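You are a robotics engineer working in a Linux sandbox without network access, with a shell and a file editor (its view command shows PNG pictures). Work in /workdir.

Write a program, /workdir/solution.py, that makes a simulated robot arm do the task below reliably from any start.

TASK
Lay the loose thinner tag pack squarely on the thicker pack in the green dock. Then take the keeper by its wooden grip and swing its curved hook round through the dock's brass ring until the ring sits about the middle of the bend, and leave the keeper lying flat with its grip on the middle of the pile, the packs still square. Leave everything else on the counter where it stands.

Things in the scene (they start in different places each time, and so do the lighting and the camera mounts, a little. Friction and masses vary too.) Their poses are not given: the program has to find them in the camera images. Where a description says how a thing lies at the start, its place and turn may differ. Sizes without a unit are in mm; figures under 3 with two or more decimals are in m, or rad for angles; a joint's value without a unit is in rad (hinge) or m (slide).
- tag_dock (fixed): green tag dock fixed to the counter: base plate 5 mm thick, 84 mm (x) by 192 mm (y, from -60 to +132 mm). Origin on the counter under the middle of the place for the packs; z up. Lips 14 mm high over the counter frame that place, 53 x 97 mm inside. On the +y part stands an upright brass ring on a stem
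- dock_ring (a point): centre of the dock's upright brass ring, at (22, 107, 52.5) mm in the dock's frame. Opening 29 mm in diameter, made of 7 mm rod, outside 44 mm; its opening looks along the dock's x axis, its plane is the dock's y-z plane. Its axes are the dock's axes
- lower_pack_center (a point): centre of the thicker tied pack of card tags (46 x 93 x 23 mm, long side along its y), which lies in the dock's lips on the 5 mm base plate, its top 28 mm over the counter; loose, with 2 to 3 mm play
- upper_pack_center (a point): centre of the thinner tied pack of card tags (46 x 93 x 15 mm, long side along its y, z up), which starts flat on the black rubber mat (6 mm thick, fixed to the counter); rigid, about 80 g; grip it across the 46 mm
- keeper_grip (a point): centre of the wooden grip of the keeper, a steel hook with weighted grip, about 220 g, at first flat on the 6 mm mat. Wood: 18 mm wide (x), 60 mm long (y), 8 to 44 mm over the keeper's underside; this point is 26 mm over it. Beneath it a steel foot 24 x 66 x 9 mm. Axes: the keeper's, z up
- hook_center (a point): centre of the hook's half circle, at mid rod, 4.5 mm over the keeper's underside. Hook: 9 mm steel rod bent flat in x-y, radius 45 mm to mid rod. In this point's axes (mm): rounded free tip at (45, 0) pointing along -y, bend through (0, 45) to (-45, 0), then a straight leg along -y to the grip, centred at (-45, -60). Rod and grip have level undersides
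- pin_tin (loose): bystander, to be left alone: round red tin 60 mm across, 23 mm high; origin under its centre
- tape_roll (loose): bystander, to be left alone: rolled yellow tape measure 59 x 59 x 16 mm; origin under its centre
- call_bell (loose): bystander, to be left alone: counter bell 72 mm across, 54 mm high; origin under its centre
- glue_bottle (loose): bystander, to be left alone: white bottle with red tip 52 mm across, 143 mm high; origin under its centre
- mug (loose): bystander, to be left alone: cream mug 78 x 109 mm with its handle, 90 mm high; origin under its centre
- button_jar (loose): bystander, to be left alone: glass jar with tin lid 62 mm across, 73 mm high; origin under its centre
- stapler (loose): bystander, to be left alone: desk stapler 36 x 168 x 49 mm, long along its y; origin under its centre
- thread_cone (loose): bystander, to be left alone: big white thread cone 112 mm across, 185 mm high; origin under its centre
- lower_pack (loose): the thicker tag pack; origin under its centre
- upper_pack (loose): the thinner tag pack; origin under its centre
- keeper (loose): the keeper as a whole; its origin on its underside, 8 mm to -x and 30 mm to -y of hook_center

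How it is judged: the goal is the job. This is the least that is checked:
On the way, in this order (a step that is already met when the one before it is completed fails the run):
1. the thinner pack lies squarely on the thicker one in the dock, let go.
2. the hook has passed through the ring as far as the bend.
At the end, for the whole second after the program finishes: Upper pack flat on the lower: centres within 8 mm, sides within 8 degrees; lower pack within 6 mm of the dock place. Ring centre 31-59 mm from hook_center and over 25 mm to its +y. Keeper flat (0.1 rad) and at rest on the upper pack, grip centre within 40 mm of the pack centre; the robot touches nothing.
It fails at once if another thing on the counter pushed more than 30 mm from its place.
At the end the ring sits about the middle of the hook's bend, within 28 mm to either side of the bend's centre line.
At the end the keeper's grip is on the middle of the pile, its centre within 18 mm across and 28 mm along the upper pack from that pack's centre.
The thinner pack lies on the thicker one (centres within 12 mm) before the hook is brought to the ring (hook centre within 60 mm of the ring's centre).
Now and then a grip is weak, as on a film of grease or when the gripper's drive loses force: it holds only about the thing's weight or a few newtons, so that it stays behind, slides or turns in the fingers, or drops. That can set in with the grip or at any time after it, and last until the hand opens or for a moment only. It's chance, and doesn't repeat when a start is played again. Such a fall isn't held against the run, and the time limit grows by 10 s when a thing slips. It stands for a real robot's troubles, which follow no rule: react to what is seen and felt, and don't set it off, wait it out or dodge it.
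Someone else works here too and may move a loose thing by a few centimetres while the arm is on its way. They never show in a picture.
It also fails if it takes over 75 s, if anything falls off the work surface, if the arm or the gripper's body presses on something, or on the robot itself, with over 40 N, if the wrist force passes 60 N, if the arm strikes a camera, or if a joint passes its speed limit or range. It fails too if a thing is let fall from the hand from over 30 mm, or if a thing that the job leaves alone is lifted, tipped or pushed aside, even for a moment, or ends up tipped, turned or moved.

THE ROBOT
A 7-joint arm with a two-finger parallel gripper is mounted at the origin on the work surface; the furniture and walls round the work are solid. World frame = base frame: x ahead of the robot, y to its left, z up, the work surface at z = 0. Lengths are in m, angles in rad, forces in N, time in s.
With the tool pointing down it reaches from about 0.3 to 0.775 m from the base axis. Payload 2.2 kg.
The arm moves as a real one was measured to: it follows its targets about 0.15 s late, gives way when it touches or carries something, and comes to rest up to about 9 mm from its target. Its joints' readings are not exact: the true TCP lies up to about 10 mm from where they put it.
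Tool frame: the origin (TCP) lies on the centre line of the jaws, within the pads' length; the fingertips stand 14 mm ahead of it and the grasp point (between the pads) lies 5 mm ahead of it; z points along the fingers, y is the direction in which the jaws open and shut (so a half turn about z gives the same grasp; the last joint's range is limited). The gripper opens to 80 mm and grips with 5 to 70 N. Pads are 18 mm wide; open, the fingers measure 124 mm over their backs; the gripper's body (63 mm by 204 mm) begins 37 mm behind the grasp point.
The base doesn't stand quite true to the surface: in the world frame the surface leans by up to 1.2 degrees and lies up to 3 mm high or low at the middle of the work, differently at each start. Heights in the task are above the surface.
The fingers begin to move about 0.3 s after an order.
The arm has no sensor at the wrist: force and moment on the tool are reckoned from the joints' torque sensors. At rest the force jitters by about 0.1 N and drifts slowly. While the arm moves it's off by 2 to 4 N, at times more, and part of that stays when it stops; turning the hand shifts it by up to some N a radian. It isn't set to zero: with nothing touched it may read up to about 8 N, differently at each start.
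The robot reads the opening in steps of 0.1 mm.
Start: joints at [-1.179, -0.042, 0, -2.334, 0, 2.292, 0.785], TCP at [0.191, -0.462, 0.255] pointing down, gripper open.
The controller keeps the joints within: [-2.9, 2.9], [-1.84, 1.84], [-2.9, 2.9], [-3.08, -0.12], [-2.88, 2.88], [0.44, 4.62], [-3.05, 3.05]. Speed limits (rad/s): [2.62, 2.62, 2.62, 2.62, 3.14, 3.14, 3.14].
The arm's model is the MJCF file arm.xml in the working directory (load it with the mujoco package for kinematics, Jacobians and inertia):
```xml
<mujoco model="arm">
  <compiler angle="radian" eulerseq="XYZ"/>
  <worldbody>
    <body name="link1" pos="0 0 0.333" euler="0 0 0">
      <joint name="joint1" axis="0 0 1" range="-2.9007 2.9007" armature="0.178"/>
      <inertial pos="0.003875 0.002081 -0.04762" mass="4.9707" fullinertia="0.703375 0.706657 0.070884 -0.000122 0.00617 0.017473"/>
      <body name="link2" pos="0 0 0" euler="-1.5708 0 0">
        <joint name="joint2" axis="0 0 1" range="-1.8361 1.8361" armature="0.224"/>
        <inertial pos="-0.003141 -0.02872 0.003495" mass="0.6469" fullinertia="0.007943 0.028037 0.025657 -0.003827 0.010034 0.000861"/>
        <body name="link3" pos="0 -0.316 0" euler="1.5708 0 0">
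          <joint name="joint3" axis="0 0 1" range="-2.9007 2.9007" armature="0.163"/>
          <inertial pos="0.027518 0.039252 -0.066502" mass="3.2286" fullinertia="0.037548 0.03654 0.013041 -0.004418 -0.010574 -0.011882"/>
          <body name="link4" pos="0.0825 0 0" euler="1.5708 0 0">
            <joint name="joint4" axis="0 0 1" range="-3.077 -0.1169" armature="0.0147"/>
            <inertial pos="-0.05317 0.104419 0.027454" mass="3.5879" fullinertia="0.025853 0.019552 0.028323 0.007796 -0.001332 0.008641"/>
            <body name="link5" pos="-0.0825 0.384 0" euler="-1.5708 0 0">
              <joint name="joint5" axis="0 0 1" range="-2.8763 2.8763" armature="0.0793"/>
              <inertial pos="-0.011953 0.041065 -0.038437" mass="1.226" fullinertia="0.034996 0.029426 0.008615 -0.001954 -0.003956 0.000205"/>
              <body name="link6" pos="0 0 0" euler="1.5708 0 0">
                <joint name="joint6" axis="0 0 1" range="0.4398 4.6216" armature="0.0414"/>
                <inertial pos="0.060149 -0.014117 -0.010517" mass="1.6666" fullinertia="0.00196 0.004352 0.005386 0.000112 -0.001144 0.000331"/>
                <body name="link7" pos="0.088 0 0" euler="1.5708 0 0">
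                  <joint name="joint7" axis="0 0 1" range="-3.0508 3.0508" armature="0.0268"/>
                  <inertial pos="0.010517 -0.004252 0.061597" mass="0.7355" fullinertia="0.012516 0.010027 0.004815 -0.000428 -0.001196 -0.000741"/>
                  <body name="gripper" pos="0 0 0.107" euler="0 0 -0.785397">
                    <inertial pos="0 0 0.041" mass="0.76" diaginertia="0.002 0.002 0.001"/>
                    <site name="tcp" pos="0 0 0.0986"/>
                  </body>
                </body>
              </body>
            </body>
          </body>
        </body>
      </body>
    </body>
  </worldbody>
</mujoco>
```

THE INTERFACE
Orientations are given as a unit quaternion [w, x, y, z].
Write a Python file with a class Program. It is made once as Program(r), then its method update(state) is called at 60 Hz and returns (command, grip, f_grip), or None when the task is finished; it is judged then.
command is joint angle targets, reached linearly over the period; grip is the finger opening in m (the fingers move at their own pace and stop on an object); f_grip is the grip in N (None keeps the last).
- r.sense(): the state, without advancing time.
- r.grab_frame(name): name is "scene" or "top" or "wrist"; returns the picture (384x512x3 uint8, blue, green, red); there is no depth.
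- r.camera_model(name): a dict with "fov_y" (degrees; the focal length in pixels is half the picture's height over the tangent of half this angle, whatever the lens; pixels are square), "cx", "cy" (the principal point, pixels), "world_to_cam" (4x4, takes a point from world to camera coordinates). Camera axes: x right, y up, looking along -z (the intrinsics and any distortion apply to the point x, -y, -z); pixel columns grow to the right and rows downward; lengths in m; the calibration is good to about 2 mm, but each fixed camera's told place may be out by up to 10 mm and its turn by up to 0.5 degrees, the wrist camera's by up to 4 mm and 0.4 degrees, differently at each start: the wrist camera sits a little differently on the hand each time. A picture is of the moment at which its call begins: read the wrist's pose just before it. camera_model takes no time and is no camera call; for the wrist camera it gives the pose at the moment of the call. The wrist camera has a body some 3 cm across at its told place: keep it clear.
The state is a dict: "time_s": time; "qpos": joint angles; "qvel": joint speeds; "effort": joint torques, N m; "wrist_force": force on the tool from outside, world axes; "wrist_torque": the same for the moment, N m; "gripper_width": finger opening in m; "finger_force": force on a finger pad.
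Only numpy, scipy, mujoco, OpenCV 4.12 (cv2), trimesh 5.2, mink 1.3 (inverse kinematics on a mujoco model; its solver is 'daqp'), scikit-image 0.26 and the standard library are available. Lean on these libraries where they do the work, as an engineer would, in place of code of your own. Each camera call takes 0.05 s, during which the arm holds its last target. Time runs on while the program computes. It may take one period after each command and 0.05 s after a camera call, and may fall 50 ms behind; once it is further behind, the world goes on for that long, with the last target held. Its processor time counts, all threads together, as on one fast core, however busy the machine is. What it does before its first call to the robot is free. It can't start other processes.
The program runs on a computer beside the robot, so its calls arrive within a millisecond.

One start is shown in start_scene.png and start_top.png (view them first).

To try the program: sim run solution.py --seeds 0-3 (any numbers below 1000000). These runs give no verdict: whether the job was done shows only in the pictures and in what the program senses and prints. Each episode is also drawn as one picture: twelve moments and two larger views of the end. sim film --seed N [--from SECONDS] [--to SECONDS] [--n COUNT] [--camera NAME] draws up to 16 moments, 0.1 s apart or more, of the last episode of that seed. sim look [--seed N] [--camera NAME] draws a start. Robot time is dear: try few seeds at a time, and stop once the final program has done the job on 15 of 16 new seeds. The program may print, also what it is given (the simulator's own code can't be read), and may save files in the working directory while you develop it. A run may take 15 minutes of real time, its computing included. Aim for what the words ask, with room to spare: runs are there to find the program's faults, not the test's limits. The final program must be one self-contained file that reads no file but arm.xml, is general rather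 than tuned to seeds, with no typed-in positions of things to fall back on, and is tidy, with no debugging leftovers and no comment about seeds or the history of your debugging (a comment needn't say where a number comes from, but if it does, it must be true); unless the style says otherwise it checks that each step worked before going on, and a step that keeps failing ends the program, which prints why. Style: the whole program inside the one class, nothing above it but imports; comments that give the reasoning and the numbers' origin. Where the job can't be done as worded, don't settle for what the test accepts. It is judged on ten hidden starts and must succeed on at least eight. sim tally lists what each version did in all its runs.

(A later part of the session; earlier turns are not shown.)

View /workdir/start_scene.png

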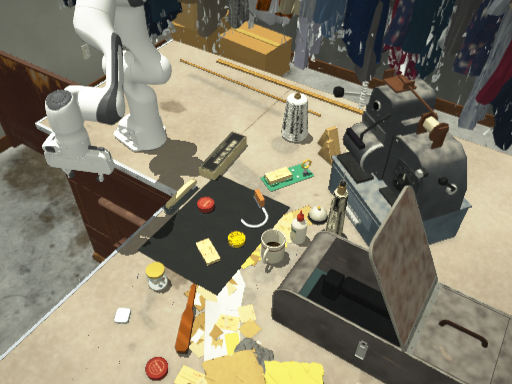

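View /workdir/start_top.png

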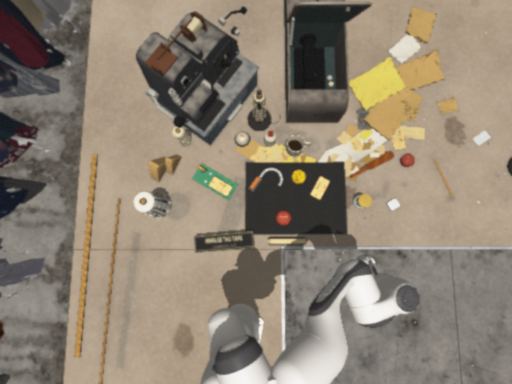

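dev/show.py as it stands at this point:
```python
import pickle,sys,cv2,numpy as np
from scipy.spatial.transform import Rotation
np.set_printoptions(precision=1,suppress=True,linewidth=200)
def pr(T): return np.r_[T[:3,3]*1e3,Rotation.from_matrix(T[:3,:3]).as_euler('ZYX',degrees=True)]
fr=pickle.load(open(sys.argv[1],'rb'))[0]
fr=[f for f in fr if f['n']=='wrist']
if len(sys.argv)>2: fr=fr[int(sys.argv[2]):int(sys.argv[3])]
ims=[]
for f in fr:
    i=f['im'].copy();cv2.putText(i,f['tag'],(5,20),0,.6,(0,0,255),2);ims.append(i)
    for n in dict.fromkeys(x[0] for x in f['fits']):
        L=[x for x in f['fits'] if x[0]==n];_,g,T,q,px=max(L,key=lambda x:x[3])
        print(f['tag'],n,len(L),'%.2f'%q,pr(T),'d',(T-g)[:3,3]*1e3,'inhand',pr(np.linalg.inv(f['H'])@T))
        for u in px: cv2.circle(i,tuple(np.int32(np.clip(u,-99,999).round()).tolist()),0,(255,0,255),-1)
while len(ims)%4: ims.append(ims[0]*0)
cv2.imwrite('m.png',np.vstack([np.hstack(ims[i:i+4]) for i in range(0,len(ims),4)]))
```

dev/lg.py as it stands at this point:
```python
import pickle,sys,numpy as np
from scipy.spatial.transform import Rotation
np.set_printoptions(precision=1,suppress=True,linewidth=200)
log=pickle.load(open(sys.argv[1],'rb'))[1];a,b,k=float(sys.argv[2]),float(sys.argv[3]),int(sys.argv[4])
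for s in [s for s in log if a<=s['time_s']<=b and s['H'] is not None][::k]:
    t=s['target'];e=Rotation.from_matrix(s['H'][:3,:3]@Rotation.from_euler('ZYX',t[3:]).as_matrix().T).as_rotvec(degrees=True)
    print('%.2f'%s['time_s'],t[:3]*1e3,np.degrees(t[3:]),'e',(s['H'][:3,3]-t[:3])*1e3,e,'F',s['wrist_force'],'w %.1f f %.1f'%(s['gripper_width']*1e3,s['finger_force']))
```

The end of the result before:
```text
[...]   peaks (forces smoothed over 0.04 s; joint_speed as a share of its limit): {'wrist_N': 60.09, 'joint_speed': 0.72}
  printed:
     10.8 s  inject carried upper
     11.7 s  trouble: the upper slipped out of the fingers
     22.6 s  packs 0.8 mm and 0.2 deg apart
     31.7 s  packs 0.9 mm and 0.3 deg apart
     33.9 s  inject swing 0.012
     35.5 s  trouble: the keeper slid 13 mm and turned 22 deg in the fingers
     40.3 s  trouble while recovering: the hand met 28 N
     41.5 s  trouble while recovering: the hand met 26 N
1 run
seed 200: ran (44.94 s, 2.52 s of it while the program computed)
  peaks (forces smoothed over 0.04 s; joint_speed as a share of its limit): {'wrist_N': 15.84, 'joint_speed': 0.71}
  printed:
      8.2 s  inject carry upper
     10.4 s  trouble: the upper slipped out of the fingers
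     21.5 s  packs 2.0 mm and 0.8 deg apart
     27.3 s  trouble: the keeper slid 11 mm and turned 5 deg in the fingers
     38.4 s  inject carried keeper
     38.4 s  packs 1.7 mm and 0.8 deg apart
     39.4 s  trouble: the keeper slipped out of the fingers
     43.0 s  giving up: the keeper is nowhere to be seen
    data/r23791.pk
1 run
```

```bash
cd /workdir; sim film --seed 202 --from 34 --to 42.4 --n 16 --camera wrist; python dev/show.py data/r23791.pk 5 29 | cut -c1-170; ls -t pics | head -3
```

View /workdir/m.png

```text
picture: /workdir/pics/part_0_202.png
find 12.1 upper 1 1.00 [512.4 -54.1  13.2 163.6   0.1   0.2] d [1.9 8.9 5.2] inhand [ -73.8   -9.9 -206.6   89.3    0.1    0.1]
pick 13.5 upper 24 1.00 [511.8 -50.   11.6 164.   -1.6   9. ] d [3.4 4.1 6.6] inhand [  3.7   3.1 -70.9  90.3  -1.7   9. ]
pick 15.1 upper 1 1.00 [511.3 -50.1  12.2 162.6  -1.4   9. ] d [-0.5 -0.2  0.6] inhand [ -0.5   1.9 -18.   88.7   0.   -0.1]
pick 16.4 upper 1 1.00 [512.3 -51.3  30.6 162.4  -1.    9. ] d [-0.6  0.1 -0.1] inhand [ -0.6   2.3 -18.1  88.4   0.2  -0.2]
stack 17.9 upper 1 1.00 [535.7 105.6  71.5 164.2   1.3   0.3] d [ 0.1  0.1 -0.5] inhand [ -0.5   2.2 -18.6  88.9   0.2  -0.2]
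stack 17.9 dock 1 0.67 [536.9 107.2   1.9 -16.1  -1.5  -0.2] d [-0.2  1.7 -0.1] inhand [  2.    2.7 -88.2 -91.4  -0.4   0.2]
inspect_pile 21.5 dock 1 0.84 [536.3 106.8   1.6 -16.1  -1.6  -0.2] d [-0.6 -0.4 -0.3] inhand [  50.2  -17.6 -132.8  -90.3   -1.6   -0. ]
inspect_pile 21.5 upper 1 1.00 [537.5 106.8  28.5 164.5   1.6   0.2] d [ 1.4 -0.6 -0.8] inhand [  50.4  -18.7 -105.9   90.4    1.6    0. ]
find 23.7 keeper 1 1.00 [ 579.8 -149.     8.6  111.6    0.6    0.2] d [-1.6 -4.3  2.6] inhand [ -12.7    8.1 -166.3  -90.2    1.     0.3]
pick 24.5 keeper 1 1.00 [ 579.5 -147.     8.8  111.4    1.5    0.4] d [-0.2  2.   0.2] inhand [-16.8   0.8 -80.5 -90.3   0.8   0.1]
pick 25.9 keeper 1 1.00 [ 579.4 -145.6    9.6  111.7    1.9    0.2] d [-0.2  1.4  0.7] inhand [-16.    1.4 -29.2 -89.6   0.5  -0.2]
pick 27.3 keeper 1 0.92 [ 579.3 -146.5   20.5  111.3    5.6   -3.4] d [-1.5  0.3 -8.6] inhand [-14.9   1.4 -37.7 -90.1   4.1  -3.6]
find 32.9 keeper 1 1.00 [ 579.4 -148.9    9.3  111.8    1.9    0.2] d [-2.9 -4.4 12.9] inhand [ -12.     6.9 -165.4  -90.1    2.     0. ]
pick 33.7 keeper 1 1.00 [ 579.4 -146.6   10.4  111.9    2.5    0.2] d [0.  2.3 1.1] inhand [-17.1   1.2 -79.6 -89.9   0.6   0.1]
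pick 35.1 keeper 1 1.00 [ 579.2 -145.3   10.6  112.2    2.6    0. ] d [-0.3  1.4  0.2] inhand [-16.1   1.2 -29.8 -89.7   0.1  -0.2]
pick 36.5 keeper 1 1.00 [ 580.3 -146.    28.8  112.3    2.8   -0.4] d [-0.5  1.3  0.1] inhand [-16.2   0.8 -29.7 -89.5   0.3  -0.5]
hook_in 38.4 keeper 1 1.00 [579.6 106.4 113.9  64.   -0.1  -1.9] d [ 0.1 -0.1  0.2] inhand [-16.3   0.9 -29.5 -89.5   0.3  -0.8]
hook_in 38.4 dock 1 0.79 [538.2 103.7   2.3 -16.2  -1.4  -0.4] d [ 1.9 -3.1  0.7] inhand [  21.6   22.7 -140.2 -169.7   -0.2   -0.7]
hook_in 38.4 upper 1 1.00 [539.1 104.6  30.1 164.4   1.4   0.4] d [-0.4  0.8 -0.1] inhand [  20.7   21.2 -112.4   11.     0.2    0.7]
find 41.0 keeper 18 0.26 [634.5 108.7  13.9  -2.7   9.2  -7.4] d [ 3.6 -8.   8.6] inhand [ -43.3  -27.7 -206.1 -155.7    9.3   -7.3]
find 42.0 keeper 18 0.27 [639.3 106.1  11.  156.    9.    5. ] d [  4.5 -10.6   5.7] inhand [ -74.3  -27.6 -279.4    2.7    9.     4.9]
find 43.0 keeper 18 0.30 [638.2 107.5   9.6   0.6   5.9  -2. ] d [ 3.4 -9.2  4.3] inhand [ -97.9  -28.1 -350.6 -152.6    6.    -1.9]
part_0_202.png
film_20_200.png
film_19_202.png
```

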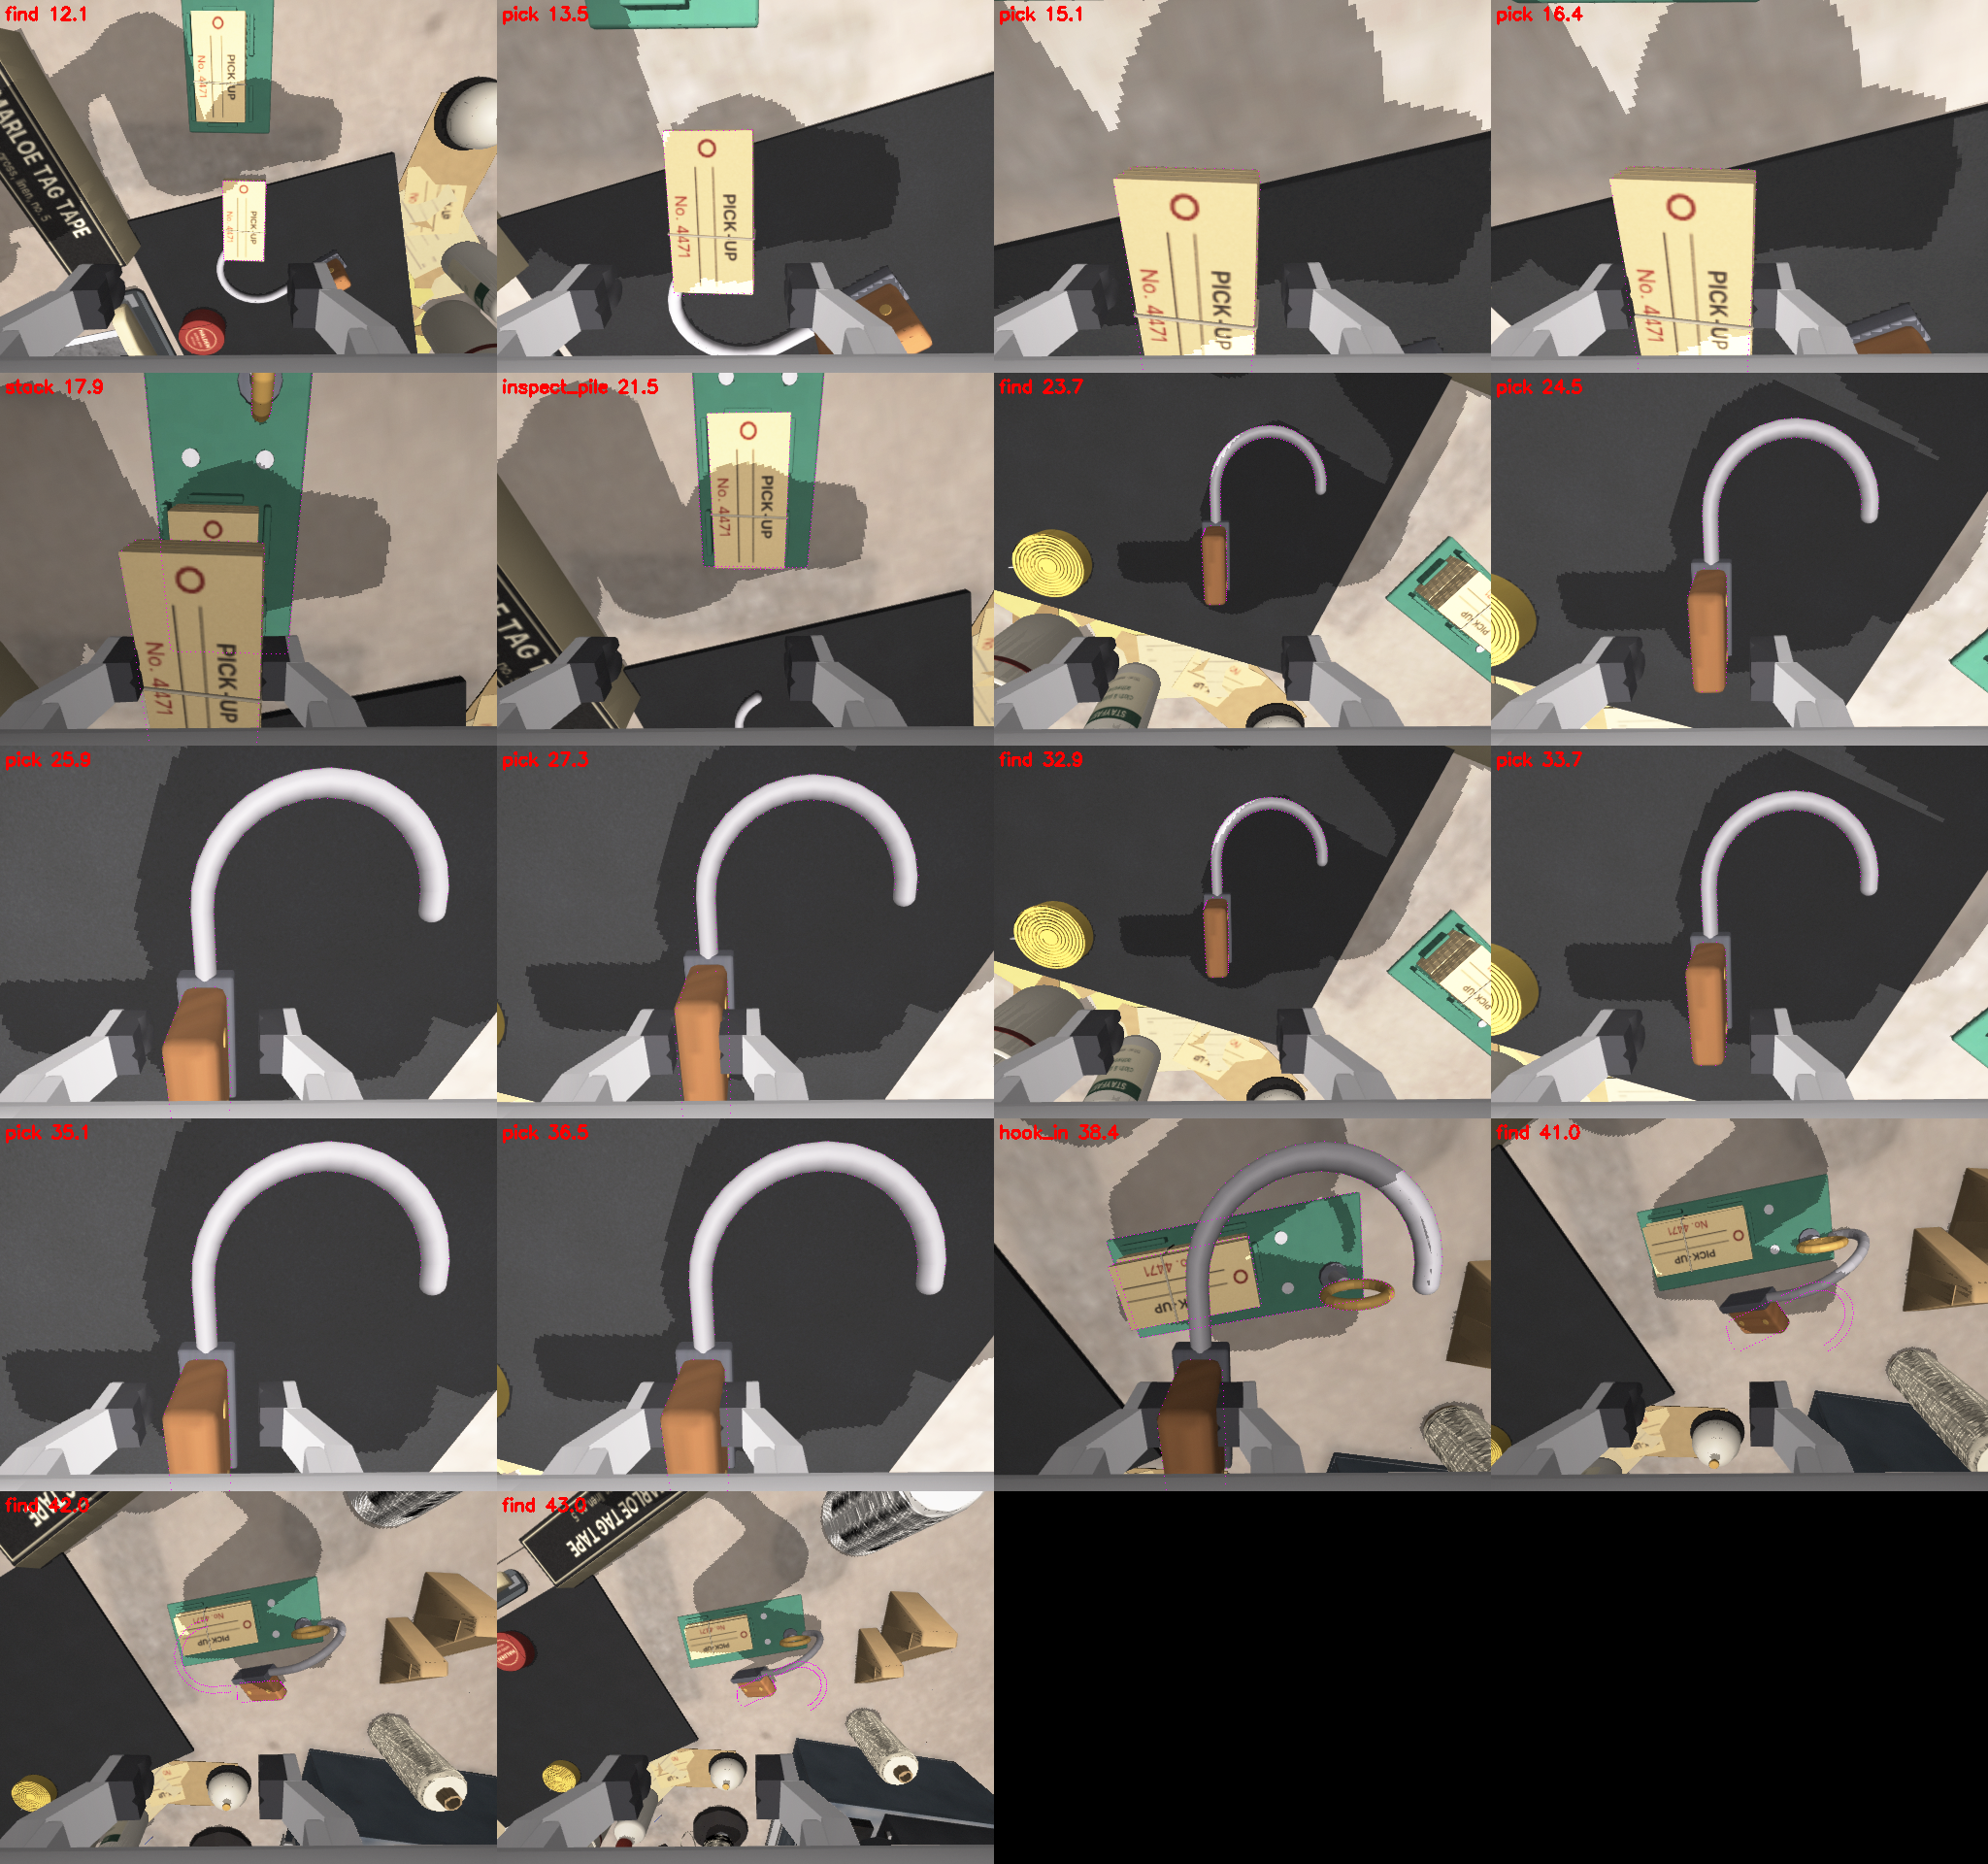

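View /workdir/pics/part_0_202.png

```bash
cd /workdir; python dev/lg.py data/r23791.pk 26.2 32 4; python dev/lg.py data/r23461.pk 7.4 9 2
```

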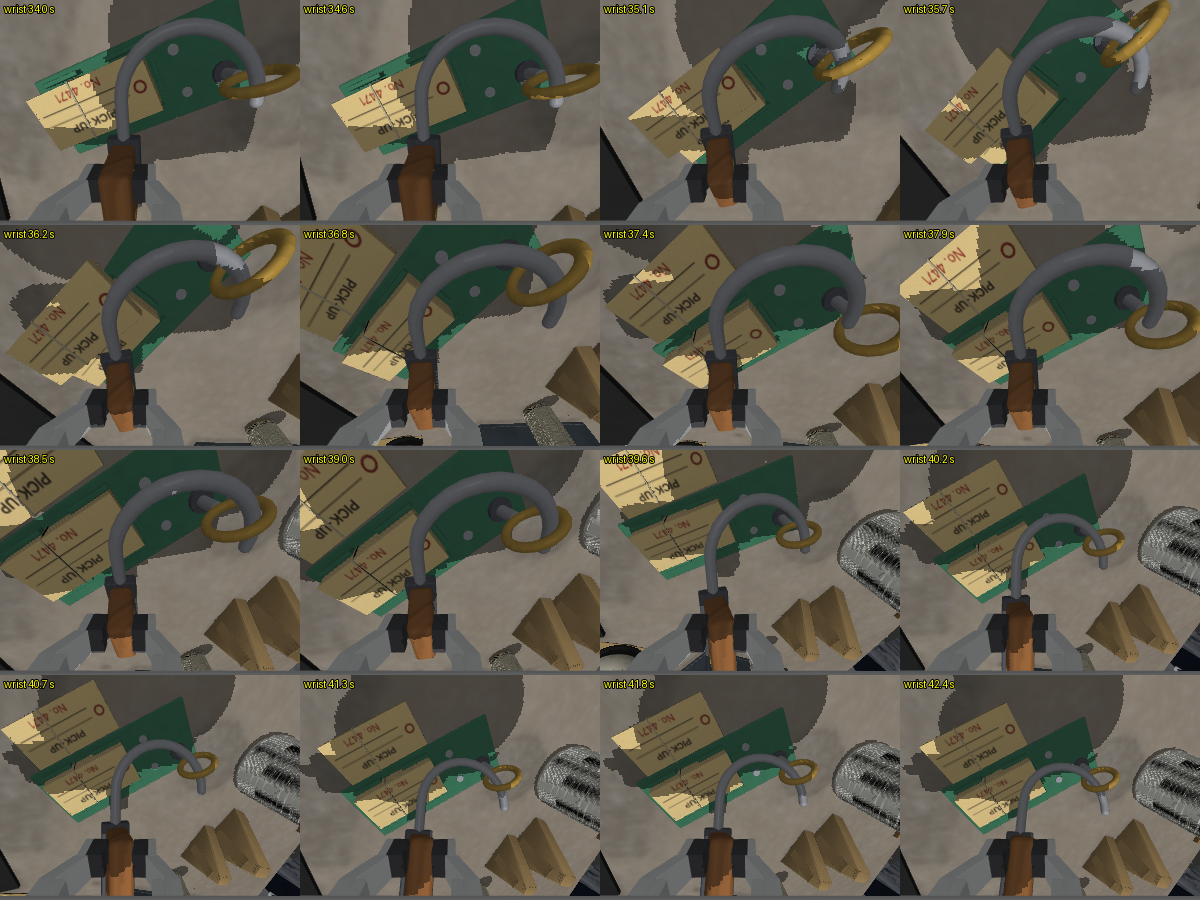

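```text
26.23 [ 563.7 -149.9   38.9] [201.4  -0.4   1.5] e [ 0.1  0.3 -0. ] [ 0.1  0.  -0. ] F [2.3 5.7 5.6] w 44.0 f 0.0
26.43 [ 563.7 -149.9   38.9] [201.4  -0.4   1.5] e [ 0.1  0.3 -0. ] [ 0.1  0.  -0. ] F [2.3 5.5 5.7] w 34.7 f 0.0
26.62 [ 563.7 -149.9   38.9] [201.4  -0.4   1.5] e [ 0.1  0.3 -0. ] [ 0.1  0.  -0. ] F [2.1 5.4 6.2] w 17.7 f 60.0
26.82 [ 563.7 -149.9   39.6] [201.4  -0.4   1.5] e [ 0.1  0.3 -0.8] [ 0.1  0.  -0. ] F [2.3 5.2 5.3] w 17.9 f 20.5
27.02 [ 563.7 -149.9   52.1] [201.4  -0.4   1.5] e [ 0.7  0.2 -7.5] [-0.  -0.1 -0. ] F [2.4 5.8 2.3] w 17.9 f 15.8
27.23 [ 563.7 -149.9   58.9] [201.4  -0.4   1.5] e [ 1.   0.5 -1.8] [ 0.  -0.1 -0. ] F [2.6 6.5 3.5] w 17.9 f 15.8
27.48 [ 564.4 -149.9   58. ] [201.4  -1.    0.8] e [0.4 0.2 0.4] [-0.4 -1.  -0.1] F [2.9 6.3 3.1] w 17.8 f 15.8
27.68 [ 567.9 -150.2   54.2] [201.7  -3.7  -2.2] e [-1.  -1.1  4.1] [-0.7 -0.9 -0.1] F [2.  4.1 4.1] w 17.8 f 15.8
27.88 [ 567.9 -150.2   54.2] [201.7  -3.7  -2.2] e [-0.6 -1.7  4.3] [-0.3 -0.  -0. ] F [1.1 5.9 5.8] w 17.8 f 15.8
28.07 [ 567.9 -150.2   54.2] [201.7  -3.7  -2.2] e [-0.7 -1.6  3.9] [-0.3 -0.  -0. ] F [1.8 5.5 6.6] w 17.8 f 15.8
28.27 [ 567.9 -150.2   54.2] [201.7  -3.7  -2.2] e [-1.  -1.3  2.9] [-0.2  0.1 -0. ] F [1.6 4.3 7.1] w 17.9 f 15.8
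28.48 [ 567.9 -150.2   54.2] [201.7  -3.7  -2.2] e [-0.8 -1.2  1.7] [-0.2  0.1 -0. ] F [1.7 3.7 7.8] w 17.9 f 15.8
28.68 [ 567.9 -150.2   54.2] [201.7  -3.7  -2.2] e [-0.6 -1.1  0.8] [-0.1  0.1 -0.1] F [1.8 3.2 7.8] w 17.9 f 15.8
28.88 [ 567.9 -150.2   54. ] [201.7  -3.7  -2.2] e [-0.6 -1.1  1. ] [-0.1  0.1 -0.1] F [1.8 3.1 7.7] w 17.9 f 15.8
29.07 [ 567.9 -150.2   50.9] [201.7  -3.7  -2.2] e [ 1.1 -0.7  1.3] [ 0.1 -0.2 -0. ] F [2.1 3.2 8.6] w 17.9 f 15.8
29.27 [ 567.9 -150.2   47.3] [201.7  -3.7  -2.2] e [ 2.3  0.1 -0.7] [ 0.3 -0.3  0.1] F [2.7 3.4 8.1] w 17.9 f 15.8
29.48 [ 567.9 -150.2   43.7] [201.7  -3.7  -2.2] e [ 2.6  0.4 -0.4] [ 0.3 -0.3  0.1] F [3.  3.5 7.7] w 17.9 f 15.8
29.68 [ 567.9 -150.2   40.1] [201.7  -3.7  -2.2] e [ 2.6  0.7 -0.1] [ 0.3 -0.3  0.1] F [2.7 3.7 7.7] w 17.9 f 15.8
29.88 [ 567.9 -150.2   36.5] [201.7  -3.7  -2.2] e [ 2.6  0.9 -0.2] [ 0.3 -0.3  0.1] F [2.7 4.4 7.2] w 17.9 f 15.8
30.07 [ 567.9 -150.2   33.9] [201.7  -3.7  -2.2] e [2.8 0.9 1. ] [ 0.2 -0.3  0.1] F [ 0.6  6.4 12.1] w 17.9 f 15.8
30.27 [ 567.9 -150.2   33.9] [201.7  -3.7  -2.2] e [2.7 0.9 1. ] [ 0.3 -0.3  0.1] F [ 1.5  6.  12.4] w 17.9 f 15.8
30.48 [ 567.9 -150.2   33.9] [201.7  -3.7  -2.2] e [1.5 4.3 0.9] [ 0.4 -0.2  0.4] F [-4.  10.1 17.6] w 28.6 f 6.5
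30.68 [ 567.9 -150.2   34. ] [201.7  -3.7  -2.2] e [-0.7  4.  -2. ] [0.5 0.1 0.3] F [2.2 5.9 4.9] w 43.4 f 0.0
30.88 [ 567.9 -150.2   46. ] [201.7  -3.7  -2.2] e [ -0.7   2.3 -13. ] [0.4 0.1 0.2] F [1.1 6.9 3.3] w 44.0 f 0.0
31.07 [ 567.9 -150.2   68.8] [201.7  -3.7  -2.2] e [  2.6  -0.2 -15.3] [ 0.2 -0.2 -0.1] F [1.9 5.6 3.4] w 44.0 f 0.0
31.27 [ 567.9 -150.2   73.9] [201.7  -3.7  -2.2] e [ 1.7 -0.5 -4.8] [ 0.1  0.  -0.1] F [2.1 6.7 4.6] w 44.0 f 0.0
31.48 [ 567.9 -150.2   73.9] [201.7  -3.7  -2.2] e [ 1.1 -0.3 -4.2] [ 0.1  0.  -0.1] F [2.2 6.9 3.8] w 44.0 f 0.0
31.68 [ 567.9 -150.2   73.9] [201.7  -3.7  -2.2] e [ 0.9 -0.2 -3.8] [ 0.  0. -0.] F [2.3 6.7 3.8] w 48.8 f 0.0
31.88 [ 567.9 -150.2   74.6] [201.7  -3.7  -2.2] e [ 0.7 -0.1 -2.7] [-0.1 -0.   0. ] F [2.2 7.  3.7] w 63.2 f 0.0
7.42 [ 489.8 -368.8   28.6] [100.6   0.2  -0.1] e [ 0.  -0.3 -0.1] [ 0.1 -0.   0.1] F [  5.  -12.2  -0.5] w 68.0 f 0.0
7.53 [ 489.8 -368.8   28.6] [100.6   0.2  -0.1] e [ 0.  -0.3 -0.1] [ 0.1 -0.   0.1] F [  4.9 -12.2  -0.3] w 63.2 f 0.0
7.62 [ 489.8 -368.8   28.6] [100.6   0.2  -0.1] e [ 0.  -0.3 -0.1] [ 0.1 -0.   0.1] F [  4.8 -12.3  -0.5] w 53.9 f 0.0
7.72 [ 489.8 -368.8   28.6] [100.6   0.2  -0.1] e [ 0.  -0.3 -0.1] [ 0.1 -0.   0.1] F [  4.9 -12.1  -0.2] w 45.4 f 60.0
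7.83 [ 489.8 -368.8   28.6] [100.6   0.2  -0.1] e [ 0.  -0.3 -0.1] [ 0.1 -0.   0.1] F [  5.  -12.1  -0.3] w 45.4 f 60.0
7.92 [ 489.8 -368.8   29. ] [100.6   0.2  -0.1] e [ 0.  -0.3 -0.5] [ 0.1 -0.   0.1] F [  4.9 -12.2  -0.2] w 45.7 f 33.7
8.03 [ 489.8 -368.8   33. ] [100.6   0.2  -0.1] e [ 0.3 -0.4 -3.9] [ 0.1 -0.1  0.1] F [  4.5 -12.3  -1.5] w 46.0 f 3.3
8.12 [ 489.8 -368.8   40.6] [100.6   0.2  -0.1] e [ 0.8 -0.7 -7.4] [ 0.  -0.1  0.1] F [  4.3 -12.6  -2. ] w 46.0 f 3.1
8.22 [ 491.4 -369.7   46.8] [100.7   0.3  -0.3] e [-0.4  0.1 -6.3] [0.  0.1 0. ] F [  5.5 -12.8  -1.4] w 38.2 f 0.0
8.32 [ 491.4 -369.7   46.8] [100.7   0.3  -0.3] e [ 0.1 -0.1 -0.4] [-0. -0.  0.] F [  5.4 -12.5  -1. ] w 18.2 f 0.0
8.43 [ 491.4 -369.7   46.8] [100.7   0.3  -0.3] e [ 0.5 -0.4  0.6] [-0.1 -0.1  0. ] F [  5.6 -12.2  -2.6] w 2.9 f 0.0
8.53 [ 491.4 -369.7   46.8] [100.7   0.3  -0.3] e [ 0.4 -0.3  0.6] [-0.1 -0.1  0. ] F [  5.6 -12.2  -2.2] w 0.5 f 0.0
8.62 [ 491.4 -369.7   46.8] [100.7   0.3  -0.3] e [ 0.4 -0.4  0.6] [-0.1 -0.1 -0. ] F [  5.5 -12.2  -2. ] w 6.7 f 0.0
8.72 [ 491.4 -369.7   46.8] [100.7   0.3  -0.3] e [ 0.4 -0.4  0.6] [-0.1 -0.1  0. ] F [  5.5 -12.3  -2.1] w 16.2 f 0.0
8.82 [ 491.4 -369.7   46.8] [100.7   0.3  -0.3] e [ 0.4 -0.4  0.6] [-0.1 -0.1 -0. ] F [  5.6 -12.3  -2.2] w 26.1 f 0.0
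8.93 [ 491.4 -369.7   46.8] [100.7   0.3  -0.3] e [ 0.5 -0.4  0.6] [-0.1 -0.1  0. ] F [  5.6 -12.3  -2.1] w 36.1 f 0.0
```

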